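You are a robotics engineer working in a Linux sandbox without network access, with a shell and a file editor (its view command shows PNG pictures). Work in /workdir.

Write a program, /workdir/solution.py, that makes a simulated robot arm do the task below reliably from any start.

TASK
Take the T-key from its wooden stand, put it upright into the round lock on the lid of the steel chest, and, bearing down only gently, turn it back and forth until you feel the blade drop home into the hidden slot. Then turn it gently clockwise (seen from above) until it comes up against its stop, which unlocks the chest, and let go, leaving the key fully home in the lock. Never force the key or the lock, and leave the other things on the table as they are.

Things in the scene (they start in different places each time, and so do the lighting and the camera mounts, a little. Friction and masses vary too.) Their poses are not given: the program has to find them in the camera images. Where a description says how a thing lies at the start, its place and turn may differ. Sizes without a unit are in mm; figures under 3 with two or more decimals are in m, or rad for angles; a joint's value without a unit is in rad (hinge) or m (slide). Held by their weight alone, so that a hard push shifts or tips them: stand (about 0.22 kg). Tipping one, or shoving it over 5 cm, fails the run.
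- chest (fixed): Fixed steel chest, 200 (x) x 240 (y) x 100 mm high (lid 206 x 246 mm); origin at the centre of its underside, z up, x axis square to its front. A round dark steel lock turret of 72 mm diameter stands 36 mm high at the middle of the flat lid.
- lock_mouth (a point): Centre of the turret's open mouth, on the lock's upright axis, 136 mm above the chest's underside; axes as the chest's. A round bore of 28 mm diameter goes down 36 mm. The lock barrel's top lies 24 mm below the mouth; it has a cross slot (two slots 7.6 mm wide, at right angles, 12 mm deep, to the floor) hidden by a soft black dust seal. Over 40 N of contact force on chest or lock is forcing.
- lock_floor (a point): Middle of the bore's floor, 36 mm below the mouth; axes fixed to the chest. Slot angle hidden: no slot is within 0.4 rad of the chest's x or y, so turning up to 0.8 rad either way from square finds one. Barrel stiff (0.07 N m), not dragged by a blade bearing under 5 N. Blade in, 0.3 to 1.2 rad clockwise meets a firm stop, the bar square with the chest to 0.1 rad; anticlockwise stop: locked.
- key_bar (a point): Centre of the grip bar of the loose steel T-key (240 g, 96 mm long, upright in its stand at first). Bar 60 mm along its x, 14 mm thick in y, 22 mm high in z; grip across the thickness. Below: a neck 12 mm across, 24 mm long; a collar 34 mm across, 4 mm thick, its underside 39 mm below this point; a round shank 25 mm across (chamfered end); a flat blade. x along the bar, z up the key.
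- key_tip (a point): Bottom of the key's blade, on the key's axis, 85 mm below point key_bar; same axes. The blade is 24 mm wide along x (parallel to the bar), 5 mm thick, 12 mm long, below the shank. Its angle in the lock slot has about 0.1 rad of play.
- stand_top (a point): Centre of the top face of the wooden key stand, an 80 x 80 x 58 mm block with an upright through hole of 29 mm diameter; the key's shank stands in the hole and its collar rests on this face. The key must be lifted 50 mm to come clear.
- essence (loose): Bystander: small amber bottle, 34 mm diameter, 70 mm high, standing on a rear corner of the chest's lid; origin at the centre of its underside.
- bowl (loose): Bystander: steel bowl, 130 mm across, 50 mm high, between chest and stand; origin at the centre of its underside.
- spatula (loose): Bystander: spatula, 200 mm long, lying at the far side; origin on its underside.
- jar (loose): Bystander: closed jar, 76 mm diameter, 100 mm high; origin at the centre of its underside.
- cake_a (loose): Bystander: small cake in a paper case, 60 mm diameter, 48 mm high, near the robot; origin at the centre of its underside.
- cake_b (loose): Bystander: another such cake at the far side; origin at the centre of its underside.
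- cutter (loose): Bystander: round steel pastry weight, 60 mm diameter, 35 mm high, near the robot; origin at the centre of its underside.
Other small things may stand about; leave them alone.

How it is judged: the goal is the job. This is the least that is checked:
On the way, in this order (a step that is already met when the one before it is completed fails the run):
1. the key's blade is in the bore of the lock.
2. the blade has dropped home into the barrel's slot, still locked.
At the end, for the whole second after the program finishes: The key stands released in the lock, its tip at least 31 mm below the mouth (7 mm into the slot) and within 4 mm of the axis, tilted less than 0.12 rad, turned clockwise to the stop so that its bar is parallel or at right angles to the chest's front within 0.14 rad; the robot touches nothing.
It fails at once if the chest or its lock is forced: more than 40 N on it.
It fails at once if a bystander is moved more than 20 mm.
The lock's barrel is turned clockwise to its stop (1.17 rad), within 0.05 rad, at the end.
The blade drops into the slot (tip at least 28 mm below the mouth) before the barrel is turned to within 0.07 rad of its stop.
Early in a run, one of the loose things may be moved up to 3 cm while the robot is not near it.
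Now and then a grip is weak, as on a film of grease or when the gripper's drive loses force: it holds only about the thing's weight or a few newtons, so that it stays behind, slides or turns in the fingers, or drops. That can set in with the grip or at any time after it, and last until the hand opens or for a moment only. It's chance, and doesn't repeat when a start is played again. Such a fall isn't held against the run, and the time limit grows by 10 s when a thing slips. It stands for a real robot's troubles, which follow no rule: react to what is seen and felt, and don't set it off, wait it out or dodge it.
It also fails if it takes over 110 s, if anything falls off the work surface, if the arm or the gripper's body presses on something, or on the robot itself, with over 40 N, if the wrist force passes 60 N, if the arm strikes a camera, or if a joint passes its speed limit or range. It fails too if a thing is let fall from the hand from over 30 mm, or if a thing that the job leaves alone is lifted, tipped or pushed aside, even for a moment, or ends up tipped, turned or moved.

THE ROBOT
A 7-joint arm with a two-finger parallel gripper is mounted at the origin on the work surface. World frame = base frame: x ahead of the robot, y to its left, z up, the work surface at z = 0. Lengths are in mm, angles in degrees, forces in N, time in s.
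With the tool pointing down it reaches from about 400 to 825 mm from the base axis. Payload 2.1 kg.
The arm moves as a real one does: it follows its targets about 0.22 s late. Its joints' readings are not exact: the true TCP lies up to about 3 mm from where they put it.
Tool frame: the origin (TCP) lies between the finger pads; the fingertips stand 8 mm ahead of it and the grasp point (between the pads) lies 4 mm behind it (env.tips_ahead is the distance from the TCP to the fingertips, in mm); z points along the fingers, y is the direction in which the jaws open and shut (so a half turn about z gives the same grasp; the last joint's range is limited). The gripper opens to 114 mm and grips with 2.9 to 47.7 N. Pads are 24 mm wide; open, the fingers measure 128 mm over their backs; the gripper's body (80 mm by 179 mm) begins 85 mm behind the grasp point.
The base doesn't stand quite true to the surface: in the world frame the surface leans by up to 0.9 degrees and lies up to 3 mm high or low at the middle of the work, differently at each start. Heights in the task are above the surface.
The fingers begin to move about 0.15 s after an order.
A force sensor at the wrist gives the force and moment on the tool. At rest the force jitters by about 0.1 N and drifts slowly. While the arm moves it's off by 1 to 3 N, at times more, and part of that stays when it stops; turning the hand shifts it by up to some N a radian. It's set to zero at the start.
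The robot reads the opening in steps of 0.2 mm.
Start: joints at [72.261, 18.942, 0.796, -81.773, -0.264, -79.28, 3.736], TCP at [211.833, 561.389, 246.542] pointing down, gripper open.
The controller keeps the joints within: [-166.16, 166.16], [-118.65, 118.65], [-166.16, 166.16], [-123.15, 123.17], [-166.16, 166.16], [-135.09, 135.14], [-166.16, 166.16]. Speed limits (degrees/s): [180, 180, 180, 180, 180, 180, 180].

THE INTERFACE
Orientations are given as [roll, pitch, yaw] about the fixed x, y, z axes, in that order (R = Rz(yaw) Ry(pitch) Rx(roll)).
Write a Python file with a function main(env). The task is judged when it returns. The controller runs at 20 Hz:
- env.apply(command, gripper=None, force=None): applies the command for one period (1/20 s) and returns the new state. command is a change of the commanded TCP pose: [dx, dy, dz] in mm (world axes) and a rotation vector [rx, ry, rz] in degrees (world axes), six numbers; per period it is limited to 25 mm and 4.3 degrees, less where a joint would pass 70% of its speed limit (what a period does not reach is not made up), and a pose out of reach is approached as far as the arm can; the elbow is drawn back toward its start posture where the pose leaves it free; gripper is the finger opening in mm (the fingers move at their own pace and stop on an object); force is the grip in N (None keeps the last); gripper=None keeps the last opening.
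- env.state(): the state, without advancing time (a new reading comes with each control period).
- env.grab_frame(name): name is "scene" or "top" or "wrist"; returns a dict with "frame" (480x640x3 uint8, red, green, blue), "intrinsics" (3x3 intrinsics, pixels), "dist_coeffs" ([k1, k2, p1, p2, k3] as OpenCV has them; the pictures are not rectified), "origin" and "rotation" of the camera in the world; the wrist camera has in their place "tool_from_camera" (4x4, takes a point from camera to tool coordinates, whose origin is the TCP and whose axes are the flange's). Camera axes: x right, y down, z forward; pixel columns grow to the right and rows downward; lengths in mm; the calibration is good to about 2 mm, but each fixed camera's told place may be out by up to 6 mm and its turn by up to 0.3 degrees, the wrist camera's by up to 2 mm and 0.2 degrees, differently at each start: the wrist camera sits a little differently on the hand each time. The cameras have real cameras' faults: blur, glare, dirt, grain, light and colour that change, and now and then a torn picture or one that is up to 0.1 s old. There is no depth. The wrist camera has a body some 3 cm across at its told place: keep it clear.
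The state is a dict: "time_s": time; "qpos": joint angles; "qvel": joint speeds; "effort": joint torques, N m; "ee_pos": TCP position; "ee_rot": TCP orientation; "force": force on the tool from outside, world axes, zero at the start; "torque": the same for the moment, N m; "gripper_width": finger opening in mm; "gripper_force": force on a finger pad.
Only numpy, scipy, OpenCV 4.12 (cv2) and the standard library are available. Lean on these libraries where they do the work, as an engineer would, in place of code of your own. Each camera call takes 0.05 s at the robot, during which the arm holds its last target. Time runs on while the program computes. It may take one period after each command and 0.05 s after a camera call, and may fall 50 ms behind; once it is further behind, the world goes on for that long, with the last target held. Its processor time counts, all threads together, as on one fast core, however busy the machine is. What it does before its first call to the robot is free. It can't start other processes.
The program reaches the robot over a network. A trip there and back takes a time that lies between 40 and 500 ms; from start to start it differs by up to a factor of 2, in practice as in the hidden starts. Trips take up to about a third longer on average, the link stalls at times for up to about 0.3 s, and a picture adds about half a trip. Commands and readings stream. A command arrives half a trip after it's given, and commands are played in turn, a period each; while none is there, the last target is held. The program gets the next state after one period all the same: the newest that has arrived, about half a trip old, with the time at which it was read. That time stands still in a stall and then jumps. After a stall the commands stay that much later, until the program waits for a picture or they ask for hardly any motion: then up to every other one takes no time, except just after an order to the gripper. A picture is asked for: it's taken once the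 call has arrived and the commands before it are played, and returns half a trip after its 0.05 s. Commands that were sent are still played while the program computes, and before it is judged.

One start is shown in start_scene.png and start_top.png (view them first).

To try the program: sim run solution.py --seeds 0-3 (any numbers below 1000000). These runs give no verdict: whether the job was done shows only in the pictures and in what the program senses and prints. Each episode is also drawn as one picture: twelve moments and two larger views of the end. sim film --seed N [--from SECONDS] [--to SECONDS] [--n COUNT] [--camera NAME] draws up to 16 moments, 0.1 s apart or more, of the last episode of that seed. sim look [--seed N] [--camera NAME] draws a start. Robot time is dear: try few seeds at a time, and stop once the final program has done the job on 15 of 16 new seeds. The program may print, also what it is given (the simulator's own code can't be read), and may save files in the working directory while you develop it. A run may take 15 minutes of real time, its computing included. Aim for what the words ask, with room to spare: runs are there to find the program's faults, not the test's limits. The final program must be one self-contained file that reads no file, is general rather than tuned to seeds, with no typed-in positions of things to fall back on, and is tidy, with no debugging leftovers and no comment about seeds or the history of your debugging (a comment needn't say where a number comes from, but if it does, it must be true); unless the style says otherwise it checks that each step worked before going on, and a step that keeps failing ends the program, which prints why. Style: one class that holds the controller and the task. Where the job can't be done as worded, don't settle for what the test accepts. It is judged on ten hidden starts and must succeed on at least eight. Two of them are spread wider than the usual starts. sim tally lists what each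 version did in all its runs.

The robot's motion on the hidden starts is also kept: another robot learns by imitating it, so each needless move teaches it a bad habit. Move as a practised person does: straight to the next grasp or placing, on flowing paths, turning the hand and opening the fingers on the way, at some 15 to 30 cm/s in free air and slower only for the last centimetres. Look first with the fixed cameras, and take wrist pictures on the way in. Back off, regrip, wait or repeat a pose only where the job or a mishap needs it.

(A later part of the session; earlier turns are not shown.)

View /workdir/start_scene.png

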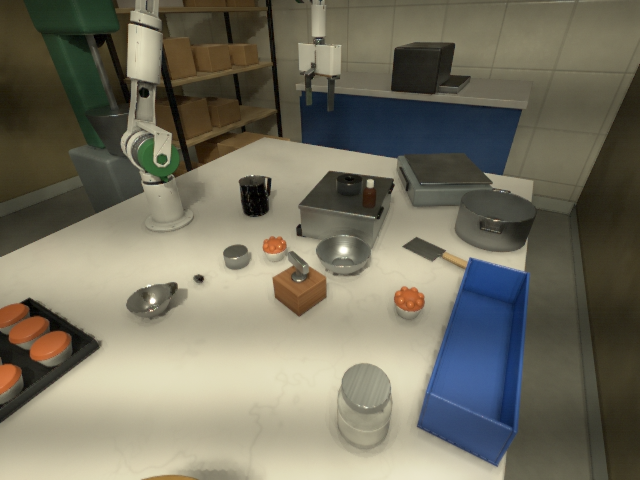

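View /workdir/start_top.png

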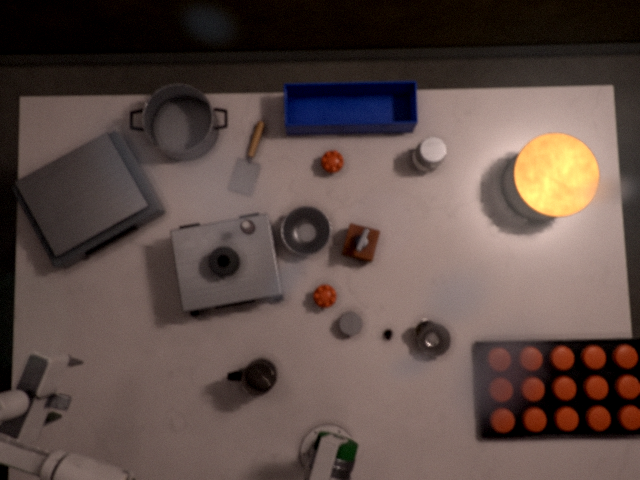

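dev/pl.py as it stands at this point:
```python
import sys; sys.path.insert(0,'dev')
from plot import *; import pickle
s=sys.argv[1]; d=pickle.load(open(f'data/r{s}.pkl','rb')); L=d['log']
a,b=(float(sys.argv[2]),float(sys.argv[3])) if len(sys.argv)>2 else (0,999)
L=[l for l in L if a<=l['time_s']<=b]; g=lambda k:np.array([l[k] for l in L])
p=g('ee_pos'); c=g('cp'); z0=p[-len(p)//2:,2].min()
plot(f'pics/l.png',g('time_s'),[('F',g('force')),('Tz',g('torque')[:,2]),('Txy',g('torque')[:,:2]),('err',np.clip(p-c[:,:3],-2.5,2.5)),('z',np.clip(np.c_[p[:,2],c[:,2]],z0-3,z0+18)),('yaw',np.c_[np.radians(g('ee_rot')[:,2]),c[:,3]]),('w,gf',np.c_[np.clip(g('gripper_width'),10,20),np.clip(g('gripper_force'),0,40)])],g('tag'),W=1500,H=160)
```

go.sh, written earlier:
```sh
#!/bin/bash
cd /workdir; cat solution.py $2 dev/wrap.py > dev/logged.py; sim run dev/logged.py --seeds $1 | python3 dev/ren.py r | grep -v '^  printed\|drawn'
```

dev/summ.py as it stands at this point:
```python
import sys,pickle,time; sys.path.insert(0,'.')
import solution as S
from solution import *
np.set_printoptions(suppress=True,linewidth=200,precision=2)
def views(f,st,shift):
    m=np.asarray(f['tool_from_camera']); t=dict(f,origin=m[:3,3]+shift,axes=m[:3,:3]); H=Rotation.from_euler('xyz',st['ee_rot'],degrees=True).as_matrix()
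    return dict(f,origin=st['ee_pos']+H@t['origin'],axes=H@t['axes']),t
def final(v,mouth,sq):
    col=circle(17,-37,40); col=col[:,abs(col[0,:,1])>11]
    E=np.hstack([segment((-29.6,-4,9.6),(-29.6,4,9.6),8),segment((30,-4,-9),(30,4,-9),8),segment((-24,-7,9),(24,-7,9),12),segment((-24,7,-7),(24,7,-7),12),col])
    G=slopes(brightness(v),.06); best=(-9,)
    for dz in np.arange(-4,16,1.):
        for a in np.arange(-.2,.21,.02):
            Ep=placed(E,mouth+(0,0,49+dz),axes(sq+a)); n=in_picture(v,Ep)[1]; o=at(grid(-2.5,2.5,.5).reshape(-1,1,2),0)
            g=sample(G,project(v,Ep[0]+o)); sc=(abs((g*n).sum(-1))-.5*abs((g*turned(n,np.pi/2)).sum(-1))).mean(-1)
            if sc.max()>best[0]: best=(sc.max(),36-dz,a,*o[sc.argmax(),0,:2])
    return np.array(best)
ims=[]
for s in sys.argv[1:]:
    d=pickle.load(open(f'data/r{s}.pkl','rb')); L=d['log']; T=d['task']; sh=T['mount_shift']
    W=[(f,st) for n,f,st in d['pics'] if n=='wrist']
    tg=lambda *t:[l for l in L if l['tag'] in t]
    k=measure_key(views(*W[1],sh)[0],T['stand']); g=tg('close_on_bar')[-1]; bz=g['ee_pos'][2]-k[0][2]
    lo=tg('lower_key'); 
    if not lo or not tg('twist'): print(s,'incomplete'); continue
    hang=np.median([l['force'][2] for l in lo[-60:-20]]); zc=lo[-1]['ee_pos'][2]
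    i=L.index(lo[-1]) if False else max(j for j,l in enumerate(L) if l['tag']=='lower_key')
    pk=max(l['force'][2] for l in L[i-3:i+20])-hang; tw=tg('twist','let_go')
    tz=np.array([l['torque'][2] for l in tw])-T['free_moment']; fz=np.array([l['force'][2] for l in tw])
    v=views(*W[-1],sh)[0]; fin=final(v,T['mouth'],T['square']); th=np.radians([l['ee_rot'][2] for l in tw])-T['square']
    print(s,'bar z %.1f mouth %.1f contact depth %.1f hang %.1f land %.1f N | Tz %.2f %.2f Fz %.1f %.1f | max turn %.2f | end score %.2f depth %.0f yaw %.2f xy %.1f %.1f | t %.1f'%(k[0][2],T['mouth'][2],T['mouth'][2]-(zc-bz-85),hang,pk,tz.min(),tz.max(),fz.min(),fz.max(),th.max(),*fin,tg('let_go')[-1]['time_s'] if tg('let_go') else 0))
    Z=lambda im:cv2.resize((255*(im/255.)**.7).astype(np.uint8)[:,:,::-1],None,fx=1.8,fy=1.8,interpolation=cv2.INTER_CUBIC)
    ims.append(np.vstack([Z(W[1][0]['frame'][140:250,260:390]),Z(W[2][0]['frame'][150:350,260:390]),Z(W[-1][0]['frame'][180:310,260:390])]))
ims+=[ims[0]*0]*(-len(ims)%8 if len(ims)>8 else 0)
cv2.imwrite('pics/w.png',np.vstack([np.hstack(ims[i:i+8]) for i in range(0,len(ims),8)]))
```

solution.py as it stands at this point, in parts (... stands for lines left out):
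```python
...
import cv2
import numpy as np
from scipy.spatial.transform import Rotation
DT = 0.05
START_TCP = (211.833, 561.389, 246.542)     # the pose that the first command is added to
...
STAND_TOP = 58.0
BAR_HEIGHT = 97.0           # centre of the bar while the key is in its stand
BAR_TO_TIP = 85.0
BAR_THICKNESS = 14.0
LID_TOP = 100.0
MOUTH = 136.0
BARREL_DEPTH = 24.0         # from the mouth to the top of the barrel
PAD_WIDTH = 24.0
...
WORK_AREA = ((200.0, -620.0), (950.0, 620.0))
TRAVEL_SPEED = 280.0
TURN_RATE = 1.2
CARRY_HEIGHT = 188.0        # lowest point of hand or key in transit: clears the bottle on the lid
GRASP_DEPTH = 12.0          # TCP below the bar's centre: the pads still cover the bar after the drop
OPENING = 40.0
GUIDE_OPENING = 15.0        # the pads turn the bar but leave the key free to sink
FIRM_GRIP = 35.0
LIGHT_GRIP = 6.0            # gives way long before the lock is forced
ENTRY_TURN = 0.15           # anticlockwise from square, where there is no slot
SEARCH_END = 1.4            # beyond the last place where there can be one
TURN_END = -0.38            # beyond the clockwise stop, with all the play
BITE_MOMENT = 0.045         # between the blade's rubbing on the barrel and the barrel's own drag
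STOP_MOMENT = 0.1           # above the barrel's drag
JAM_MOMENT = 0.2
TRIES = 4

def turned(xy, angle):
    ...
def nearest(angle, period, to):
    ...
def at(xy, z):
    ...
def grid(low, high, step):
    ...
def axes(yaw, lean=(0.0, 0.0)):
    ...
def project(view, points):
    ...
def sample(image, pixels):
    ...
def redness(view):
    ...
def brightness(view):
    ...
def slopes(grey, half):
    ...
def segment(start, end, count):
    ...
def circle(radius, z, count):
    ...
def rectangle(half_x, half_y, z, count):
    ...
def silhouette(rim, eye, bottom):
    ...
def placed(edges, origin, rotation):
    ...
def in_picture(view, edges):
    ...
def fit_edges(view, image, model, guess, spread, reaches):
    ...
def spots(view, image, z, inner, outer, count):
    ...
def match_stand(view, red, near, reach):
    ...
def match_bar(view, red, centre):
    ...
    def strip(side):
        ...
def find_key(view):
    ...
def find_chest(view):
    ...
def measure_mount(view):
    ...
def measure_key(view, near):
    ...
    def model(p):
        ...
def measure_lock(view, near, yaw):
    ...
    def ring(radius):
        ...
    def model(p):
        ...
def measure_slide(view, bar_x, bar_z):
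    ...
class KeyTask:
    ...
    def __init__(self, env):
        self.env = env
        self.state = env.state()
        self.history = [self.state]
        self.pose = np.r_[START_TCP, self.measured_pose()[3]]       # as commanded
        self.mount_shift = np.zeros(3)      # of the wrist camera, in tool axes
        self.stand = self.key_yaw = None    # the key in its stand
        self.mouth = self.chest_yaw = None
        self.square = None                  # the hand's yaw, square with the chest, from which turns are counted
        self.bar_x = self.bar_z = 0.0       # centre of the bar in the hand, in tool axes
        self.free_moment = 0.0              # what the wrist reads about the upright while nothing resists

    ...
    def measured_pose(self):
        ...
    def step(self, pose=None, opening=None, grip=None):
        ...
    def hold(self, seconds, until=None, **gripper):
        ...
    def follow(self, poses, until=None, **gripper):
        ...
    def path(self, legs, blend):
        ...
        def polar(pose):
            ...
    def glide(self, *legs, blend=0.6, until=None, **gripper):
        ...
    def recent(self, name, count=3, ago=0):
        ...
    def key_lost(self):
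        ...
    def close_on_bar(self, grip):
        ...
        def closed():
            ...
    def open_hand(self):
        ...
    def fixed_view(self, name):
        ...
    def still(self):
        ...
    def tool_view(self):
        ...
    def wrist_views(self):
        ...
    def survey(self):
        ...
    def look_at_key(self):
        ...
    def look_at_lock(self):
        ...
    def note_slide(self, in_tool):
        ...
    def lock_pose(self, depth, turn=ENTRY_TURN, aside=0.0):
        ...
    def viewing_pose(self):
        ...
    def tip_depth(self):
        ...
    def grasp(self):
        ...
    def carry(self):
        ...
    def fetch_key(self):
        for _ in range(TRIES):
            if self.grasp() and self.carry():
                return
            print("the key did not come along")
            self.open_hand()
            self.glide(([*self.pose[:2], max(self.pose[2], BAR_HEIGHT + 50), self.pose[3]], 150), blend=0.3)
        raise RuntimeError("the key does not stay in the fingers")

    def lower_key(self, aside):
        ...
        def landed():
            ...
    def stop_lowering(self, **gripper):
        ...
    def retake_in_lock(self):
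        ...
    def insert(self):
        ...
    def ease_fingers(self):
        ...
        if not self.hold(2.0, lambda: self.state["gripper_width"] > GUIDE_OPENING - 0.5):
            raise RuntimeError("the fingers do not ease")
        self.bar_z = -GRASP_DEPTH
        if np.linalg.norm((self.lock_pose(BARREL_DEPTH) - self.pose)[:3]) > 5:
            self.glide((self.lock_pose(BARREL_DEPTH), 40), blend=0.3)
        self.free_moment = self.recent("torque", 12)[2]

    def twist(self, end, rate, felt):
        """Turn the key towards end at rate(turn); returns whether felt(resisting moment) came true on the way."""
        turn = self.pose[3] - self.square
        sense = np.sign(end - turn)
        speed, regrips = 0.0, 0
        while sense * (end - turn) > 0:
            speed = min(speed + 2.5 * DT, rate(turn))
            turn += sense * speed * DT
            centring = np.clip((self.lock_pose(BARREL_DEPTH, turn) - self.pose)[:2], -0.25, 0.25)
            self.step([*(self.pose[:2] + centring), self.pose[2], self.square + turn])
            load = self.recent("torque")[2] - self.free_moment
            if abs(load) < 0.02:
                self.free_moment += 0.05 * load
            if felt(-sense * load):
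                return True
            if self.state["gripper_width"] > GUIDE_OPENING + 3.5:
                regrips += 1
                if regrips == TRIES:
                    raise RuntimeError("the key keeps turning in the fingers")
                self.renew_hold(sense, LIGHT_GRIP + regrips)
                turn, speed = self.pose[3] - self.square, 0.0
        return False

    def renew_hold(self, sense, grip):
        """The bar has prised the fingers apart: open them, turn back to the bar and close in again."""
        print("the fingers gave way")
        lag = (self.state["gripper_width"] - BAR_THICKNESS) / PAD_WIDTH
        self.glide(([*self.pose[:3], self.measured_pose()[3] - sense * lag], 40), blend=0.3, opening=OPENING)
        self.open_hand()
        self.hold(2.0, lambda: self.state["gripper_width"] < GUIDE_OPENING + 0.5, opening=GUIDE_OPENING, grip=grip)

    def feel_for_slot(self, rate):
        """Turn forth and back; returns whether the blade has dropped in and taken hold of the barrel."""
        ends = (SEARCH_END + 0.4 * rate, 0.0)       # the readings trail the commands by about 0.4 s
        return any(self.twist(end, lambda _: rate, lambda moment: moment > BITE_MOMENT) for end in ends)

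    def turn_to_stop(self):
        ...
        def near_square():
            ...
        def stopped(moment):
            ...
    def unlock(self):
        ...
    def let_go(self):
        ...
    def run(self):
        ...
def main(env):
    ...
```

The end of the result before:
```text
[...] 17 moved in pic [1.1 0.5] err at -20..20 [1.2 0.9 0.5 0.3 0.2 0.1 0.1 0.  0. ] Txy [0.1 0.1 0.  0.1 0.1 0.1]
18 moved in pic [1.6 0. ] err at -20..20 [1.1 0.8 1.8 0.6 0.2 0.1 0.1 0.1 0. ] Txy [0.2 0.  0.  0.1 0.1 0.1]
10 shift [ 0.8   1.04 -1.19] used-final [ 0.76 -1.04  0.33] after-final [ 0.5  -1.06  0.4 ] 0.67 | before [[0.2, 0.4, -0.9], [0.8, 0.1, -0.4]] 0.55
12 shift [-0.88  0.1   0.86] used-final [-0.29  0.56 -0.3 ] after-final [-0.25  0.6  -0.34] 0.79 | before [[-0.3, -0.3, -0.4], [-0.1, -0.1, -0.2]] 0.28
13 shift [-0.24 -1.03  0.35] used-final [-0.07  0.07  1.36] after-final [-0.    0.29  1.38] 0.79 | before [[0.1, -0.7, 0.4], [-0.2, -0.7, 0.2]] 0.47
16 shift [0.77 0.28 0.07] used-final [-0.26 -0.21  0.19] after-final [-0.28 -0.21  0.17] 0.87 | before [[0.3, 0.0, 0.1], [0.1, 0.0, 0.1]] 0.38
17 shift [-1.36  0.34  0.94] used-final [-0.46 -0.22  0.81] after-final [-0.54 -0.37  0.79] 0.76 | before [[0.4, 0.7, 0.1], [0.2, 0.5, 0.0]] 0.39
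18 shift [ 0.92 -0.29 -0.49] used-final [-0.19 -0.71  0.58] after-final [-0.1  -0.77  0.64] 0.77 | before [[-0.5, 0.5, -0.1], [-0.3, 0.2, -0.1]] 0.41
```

```bash
cd /workdir; python3 dev/pl.py 10 15 27; cp pics/l.png pics/l0.png; python3 dev/pl.py 13 16 29
```

View /workdir/pics/l0.png

View /workdir/pics/l.png

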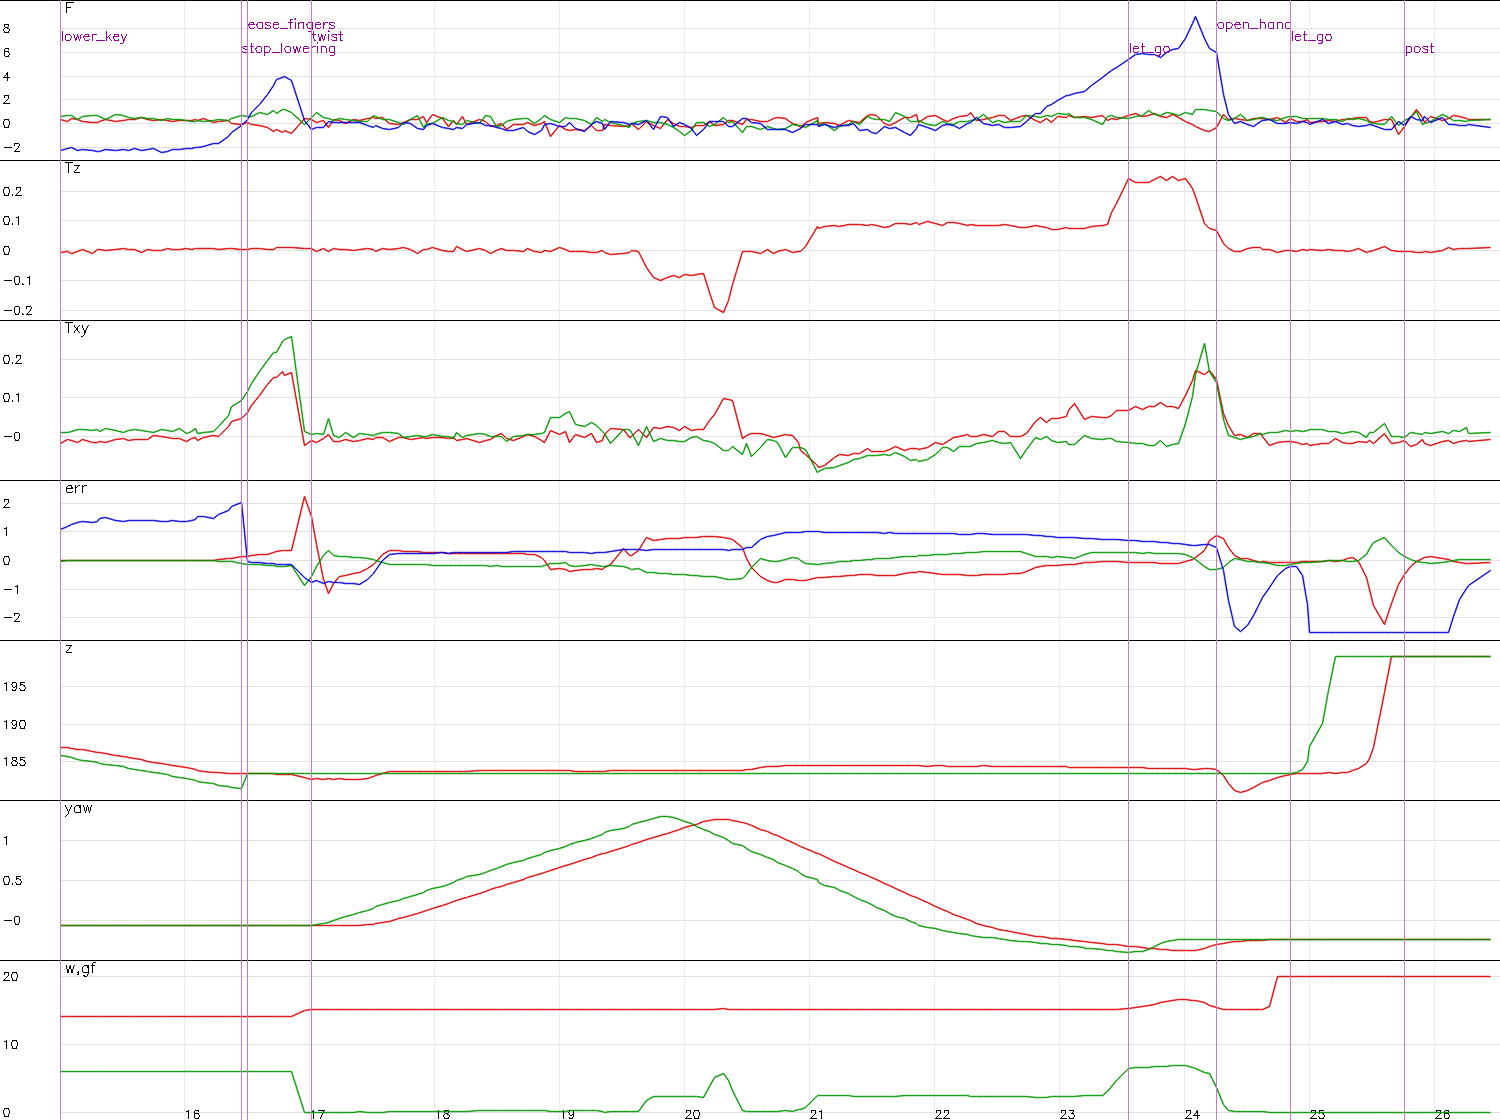

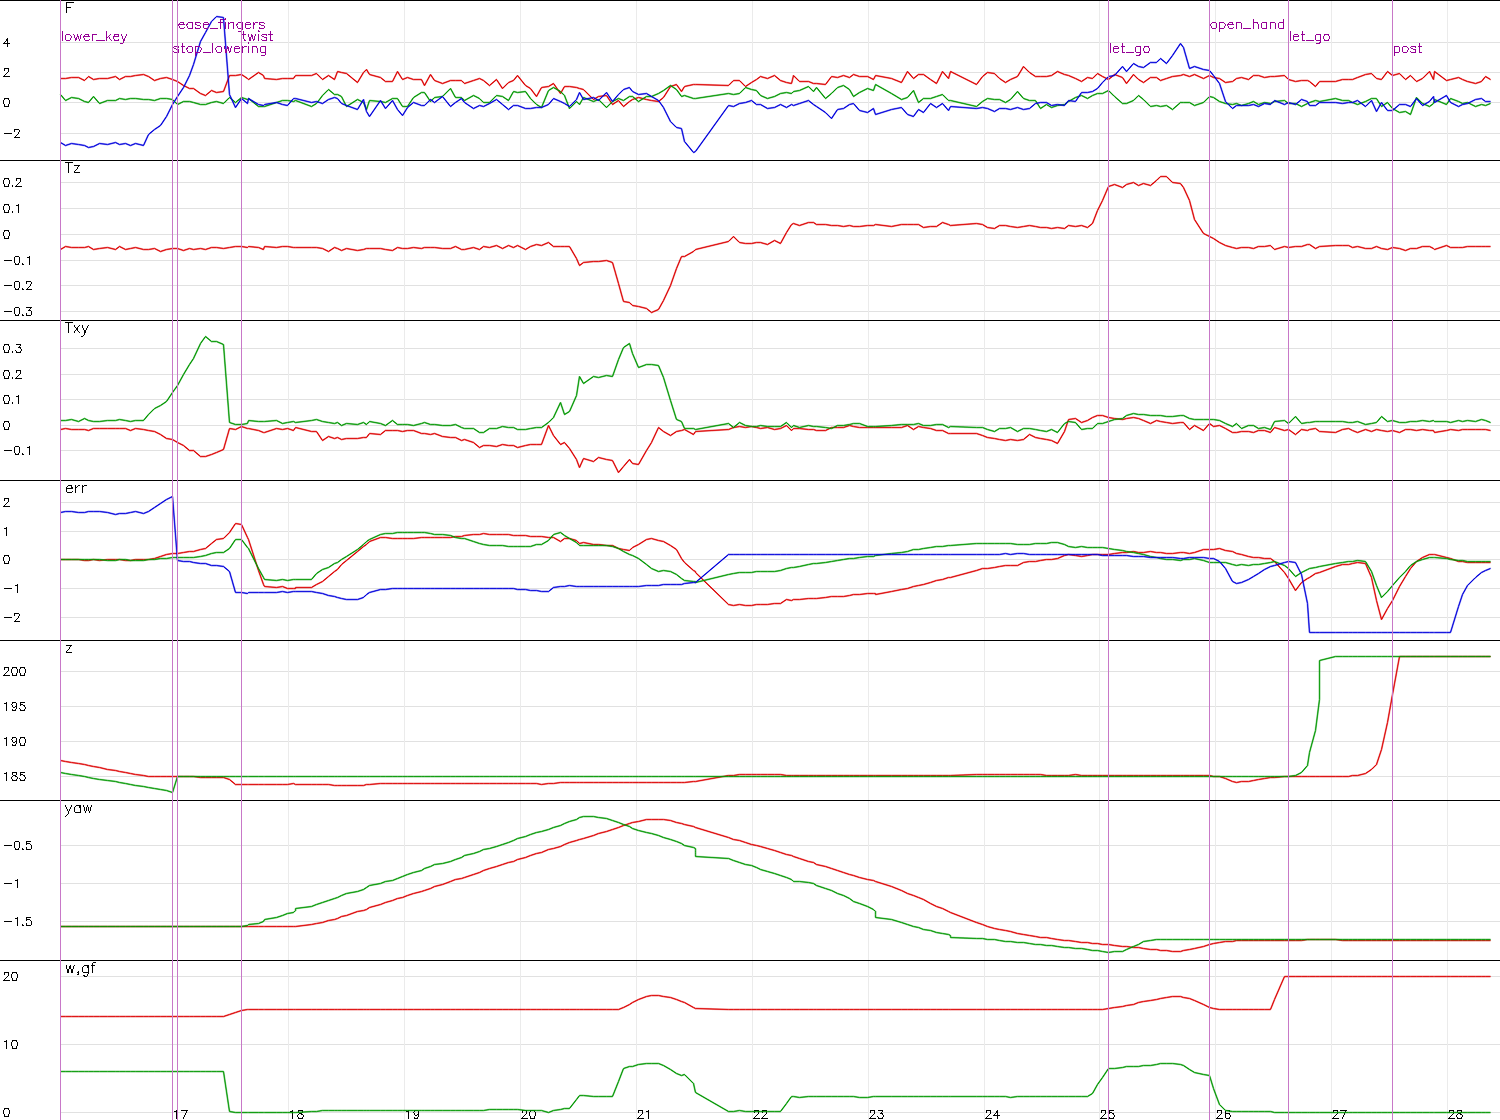

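```bash
cd /workdir; python3 - <<'E'
s=open('solution.py').read()
def rep(a,b):
    global s
    assert s.count(a)==1,a
    s=s.replace(a,b)
def between(a,b,new):
    global s
    i=s.index(a); j=s.index(b,i); s=s[:i]+new+s[j:]
rep("LIGHT_GRIP = 6.0 ","LIGHT_GRIP = 5.0 ")
rep("SEARCH_END = 1.4            # beyond the last place where there can be one","SEARCH_END = 1.38           # past the last place where there can be one, short of the anticlockwise stop")
rep('''        self.free_moment = 0.0 ''','''        self.turn_rate = 0.0
        self.free_moment = 0.0 ''')
between("    def twist","    def renew_hold",'''    def twist(self, end, rate, felt):
        """Turn the key towards end at rate(turn); returns whether felt(resisting moment) came true on the way."""
        sense = np.sign(self.square + end - self.pose[3])
        regrips = 0
        while (left := sense * (self.square + end - self.pose[3])) > 0:
            turn = self.pose[3] - self.square
            self.turn_rate = sense * min(max(sense * self.turn_rate, 0) + 2.5 * DT, rate(turn), 0.1 + 4 * left)
            pose = self.lock_pose(BARREL_DEPTH, turn + self.turn_rate * DT)
            pose[:2] = self.pose[:2] + np.clip(pose[:2] - self.pose[:2], -0.25, 0.25)
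            # The height gives way to the hand's, so that the pads do not press the key down.
            pose[2] = np.clip(0.9 * self.pose[2] + 0.1 * self.state["ee_pos"][2], pose[2] - 6, pose[2] + 6)
            self.step(pose)
            load = self.recent("torque")[2] - self.free_moment
            if abs(load) < 0.02:
                self.free_moment += 0.05 * load
            if felt(-sense * load):
                return True
            if self.state["gripper_width"] > GUIDE_OPENING + 3.5:
                regrips += 1
                if regrips == TRIES:
                    raise RuntimeError("the key keeps turning in the fingers")
                self.renew_hold(-np.sign(load), LIGHT_GRIP + regrips)
        return False

''')
rep('''        """The bar has prised the fingers apart: open them, turn back to the bar and close in again."""
        print("the fingers gave way")
        lag = (self.state["gripper_width"] - BAR_THICKNESS) / PAD_WIDTH
        self.glide(([*self.pose[:3], self.measured_pose()[3] - sense * lag], 40), blend=0.3, opening=OPENING)
        self.open_hand()
        self.hold(2.0, lambda: self.state["gripper_width"] < GUIDE_OPENING + 0.5, opening=GUIDE_OPENING, grip=grip)
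''','''        """The bar has prised the fingers apart: open them, turn back to the bar and close in again."""
        print("the fingers gave way")
        lag = (self.state["gripper_width"] - BAR_THICKNESS) / PAD_WIDTH
        self.glide(([*self.pose[:3], self.measured_pose()[3] - sense * lag], 40), blend=0.3, opening=OPENING)
        self.open_hand()
        self.hold(2.0, lambda: self.state["gripper_width"] < GUIDE_OPENING + 0.5, opening=GUIDE_OPENING, grip=grip)
        self.turn_rate = 0.0
''')
rep('''        ends = (SEARCH_END + 0.4 * rate, 0.0)       # the readings trail the commands by about 0.4 s
        return any(self.twist(end, lambda _: rate, lambda moment: moment > BITE_MOMENT) for end in ends)''','''        return any(self.twist(end, lambda _: rate, lambda moment: moment > BITE_MOMENT) for end in (SEARCH_END, 0.0))''')
rep('''            print("the key did not come along")
''','''            if np.linalg.norm(self.state["ee_pos"][:2] - self.stand) > 50:
                raise RuntimeError("the key fell from the fingers on the way, and a lying key cannot be taken up")
            print("the key stayed behind")
''')
open('solution.py','w').write(s)
E
cat > dev/fA.py <<'E'

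_step=KeyTask.step
def step(self,pose=None,opening=None,grip=None):
    import sys
    f=sys._getframe(); n=[]
    while f: n.append(f.f_code.co_name); f=f.f_back
    k=self.__dict__.setdefault('_k',{})
    if 'carry' in n and not k.get('done'):
        k['n']=k.get('n',0)+1
        if k['n']==1: opening=17
        if self.pose[2]>135: opening=0; k['done']=1
    _step(self,pose,opening,grip)
KeyTask.step=step
_s=KeyTask.survey
def survey(self): _s(self); self.stand=self.stand+(21,-21)
KeyTask.survey=survey
E
cat > dev/fB.py <<'E'

_l=KeyTask.look_at_key
def l(self): return _l(self)+(0,0,20)
KeyTask.look_at_key=l
_r=KeyTask.renew_hold
_t=KeyTask.turn_to_stop
def t(self):
    self.twist(0.3,lambda _:.6,lambda m:False); self.renew_hold(-1,6); return _t(self)
KeyTask.turn_to_stop=t
E
cat > dev/fC.py <<'E'

_l=KeyTask.lower_key
def l(self,aside):
    k=self.__dict__.setdefault('_k',[]); k.append(1); print('aside',aside)
    return _l(self,aside+(4.5 if len(k)==1 else 0))
KeyTask.lower_key=l
E
cat > dev/fE.py <<'E'

_step=KeyTask.step
def step(self,pose=None,opening=None,grip=None):
    k=self.__dict__.setdefault('_k',{})
    if grip==LIGHT_GRIP and self.square is not None and not k: k['n']=0
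    if k:
        k['n']+=1
        if k['n']==1: opening=18
        if k['n']==5: opening=0
    _step(self,pose,opening,grip)
KeyTask.step=step
E
dev/go.sh 20 dev/fA.py; dev/go.sh 21 dev/fB.py; dev/go.sh 22 dev/fC.py; dev/go.sh 23 dev/fE.py;  python3 dev/summ.py 20 21 22 23
```

View /workdir/pics/w.png

```text
seed 20: ran (31.54 s, 0.14 s of it while the program computed)
  peaks (forces smoothed over 0.04 s; joint_speed as a share of its limit): {'wrist_N': 4.76, 'joint_speed': 0.22}
    the key stayed behind
    DONE
1 run
seed 21: ran (29.37 s, 0.11 s of it while the program computed)
  peaks (forces smoothed over 0.04 s; joint_speed as a share of its limit): {'wrist_N': 5.63, 'joint_speed': 0.28}
    the key has slid 19 mm in the fingers
    the fingers gave way
    DONE
1 run
seed 22: ran (31.81 s, 0.09 s of it while the program computed)
  peaks (forces smoothed over 0.04 s; joint_speed as a share of its limit): {'wrist_N': 9.03, 'joint_speed': 0.23}
    aside 0.0
    the key has slid -8 mm in the fingers
    the key missed the bore
    aside -1.0332860597284366
    DONE
1 run
seed 23: ran (12.42 s, 0.12 s of it while the program computed)
  peaks (forces smoothed over 0.04 s; joint_speed as a share of its limit): {'wrist_N': 0.72, 'joint_speed': 0.13}
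    STOPPED the key is not to be seen upright in its stand
1 run
20 bar z 96.0 mouth 138.7 contact depth 24.9 hang -2.3 land 5.4 N | Tz -0.10 0.25 Fz -0.6 4.2 | max turn 1.14 | end score 0.52 depth 37 yaw 0.02 xy -1.0 1.0 | t 29.0
21 bar z 97.6 mouth 142.7 contact depth 26.7 hang -2.1 land 6.2 N | Tz -0.09 0.28 Fz -1.1 5.7 | max turn 1.25 | end score 0.61 depth 40 yaw -0.00 xy -0.5 0.5 | t 26.9
22 bar z 95.3 mouth 135.2 contact depth 31.5 hang -2.3 land 6.2 N | Tz -0.09 0.22 Fz -3.3 2.3 | max turn 1.03 | end score 0.63 depth 39 yaw -0.02 xy -1.5 -0.5 | t 29.3
Traceback (most recent call last):
  File "/workdir/dev/summ.py", line 23, in <module>
    k=measure_key(views(*W[1],sh)[0],T['stand']); g=tg('close_on_bar')[-1]; bz=g['ee_pos'][2]-k[0][2]
                                                    ~~~~~~~~~~~~~~~~~~^^^^
IndexError: list index out of range
```

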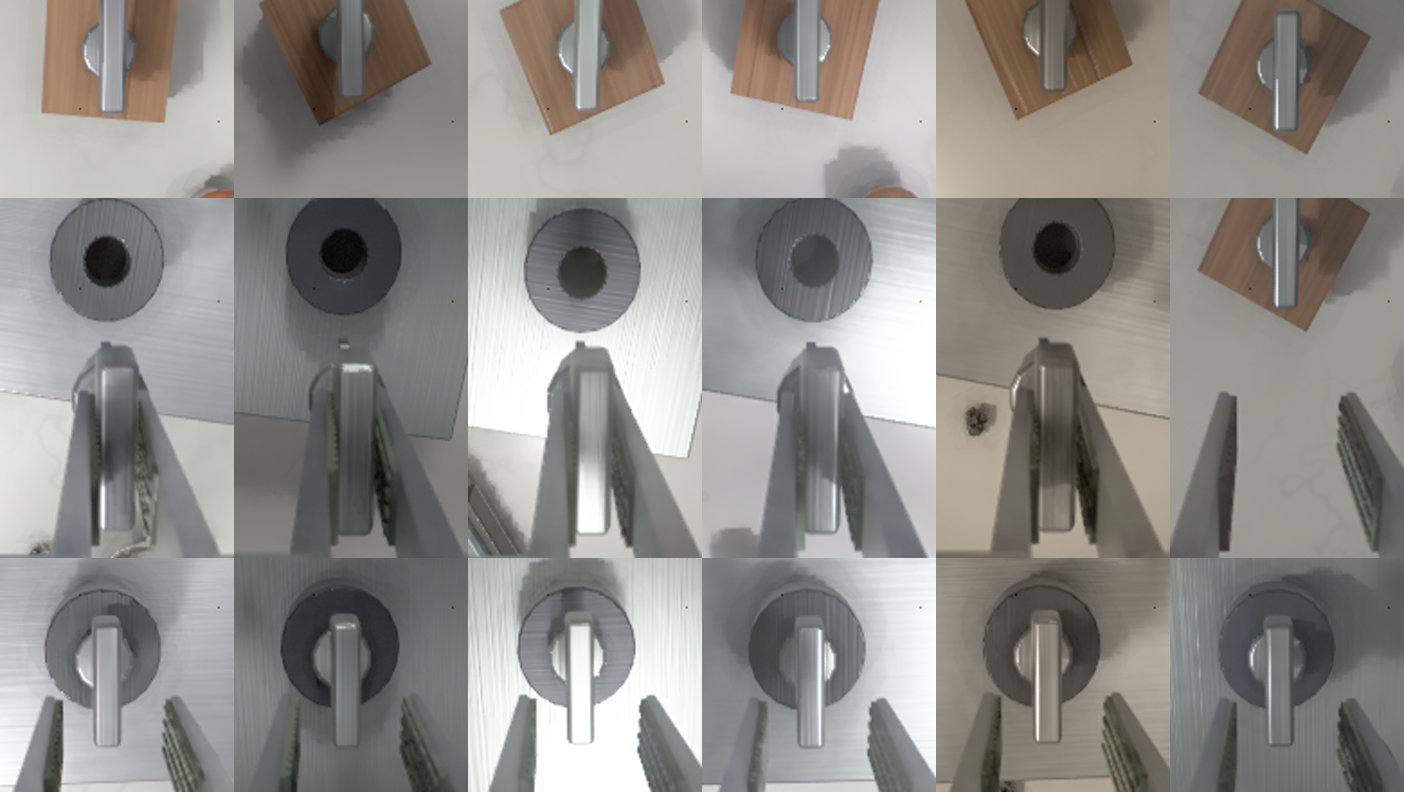

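```bash
cd /workdir; cat > dev/t6.py <<'E'
import sys; a=sys.argv[1:]; sys.argv=sys.argv[:1]
exec(open('dev/summ.py').read().split('ims=[]')[0])
d=pickle.load(open(f'data/r{a[0]}.pkl','rb')); T=d['task']; print(T['stand'],T['key_yaw'],T['mouth'],T['mount_shift'])
ims=[f['frame'][:,:,::-1] for n,f,st in d['pics'][:3]]
v=views(*d['pics'][2][1:],T['mount_shift'])[0]; R=redness(v); ims.append(np.dstack([np.clip(R*200+50,0,255).astype(np.uint8)]*3))
sm=cv2.GaussianBlur(R,(0,0),1); m=match_stand(v,sm,T['stand'],48); print(m,match_bar(v,sm,m[1]))
cv2.imwrite('pics/w.png',np.vstack([np.hstack(ims[:2]),np.hstack(ims[2:])]))
E
python3 dev/t6.py 23
```

View /workdir/pics/w.png

```text
[ 277. -265.] 0.20943951023931956 [610. 195. 136.] [ 0.23 -0.18  0.55]
(0.6159994006156921, array([ 280., -271.]), np.float64(1.2217304763960306)) (np.float64(0.05235987755982989), np.float32(0.009437613))
```

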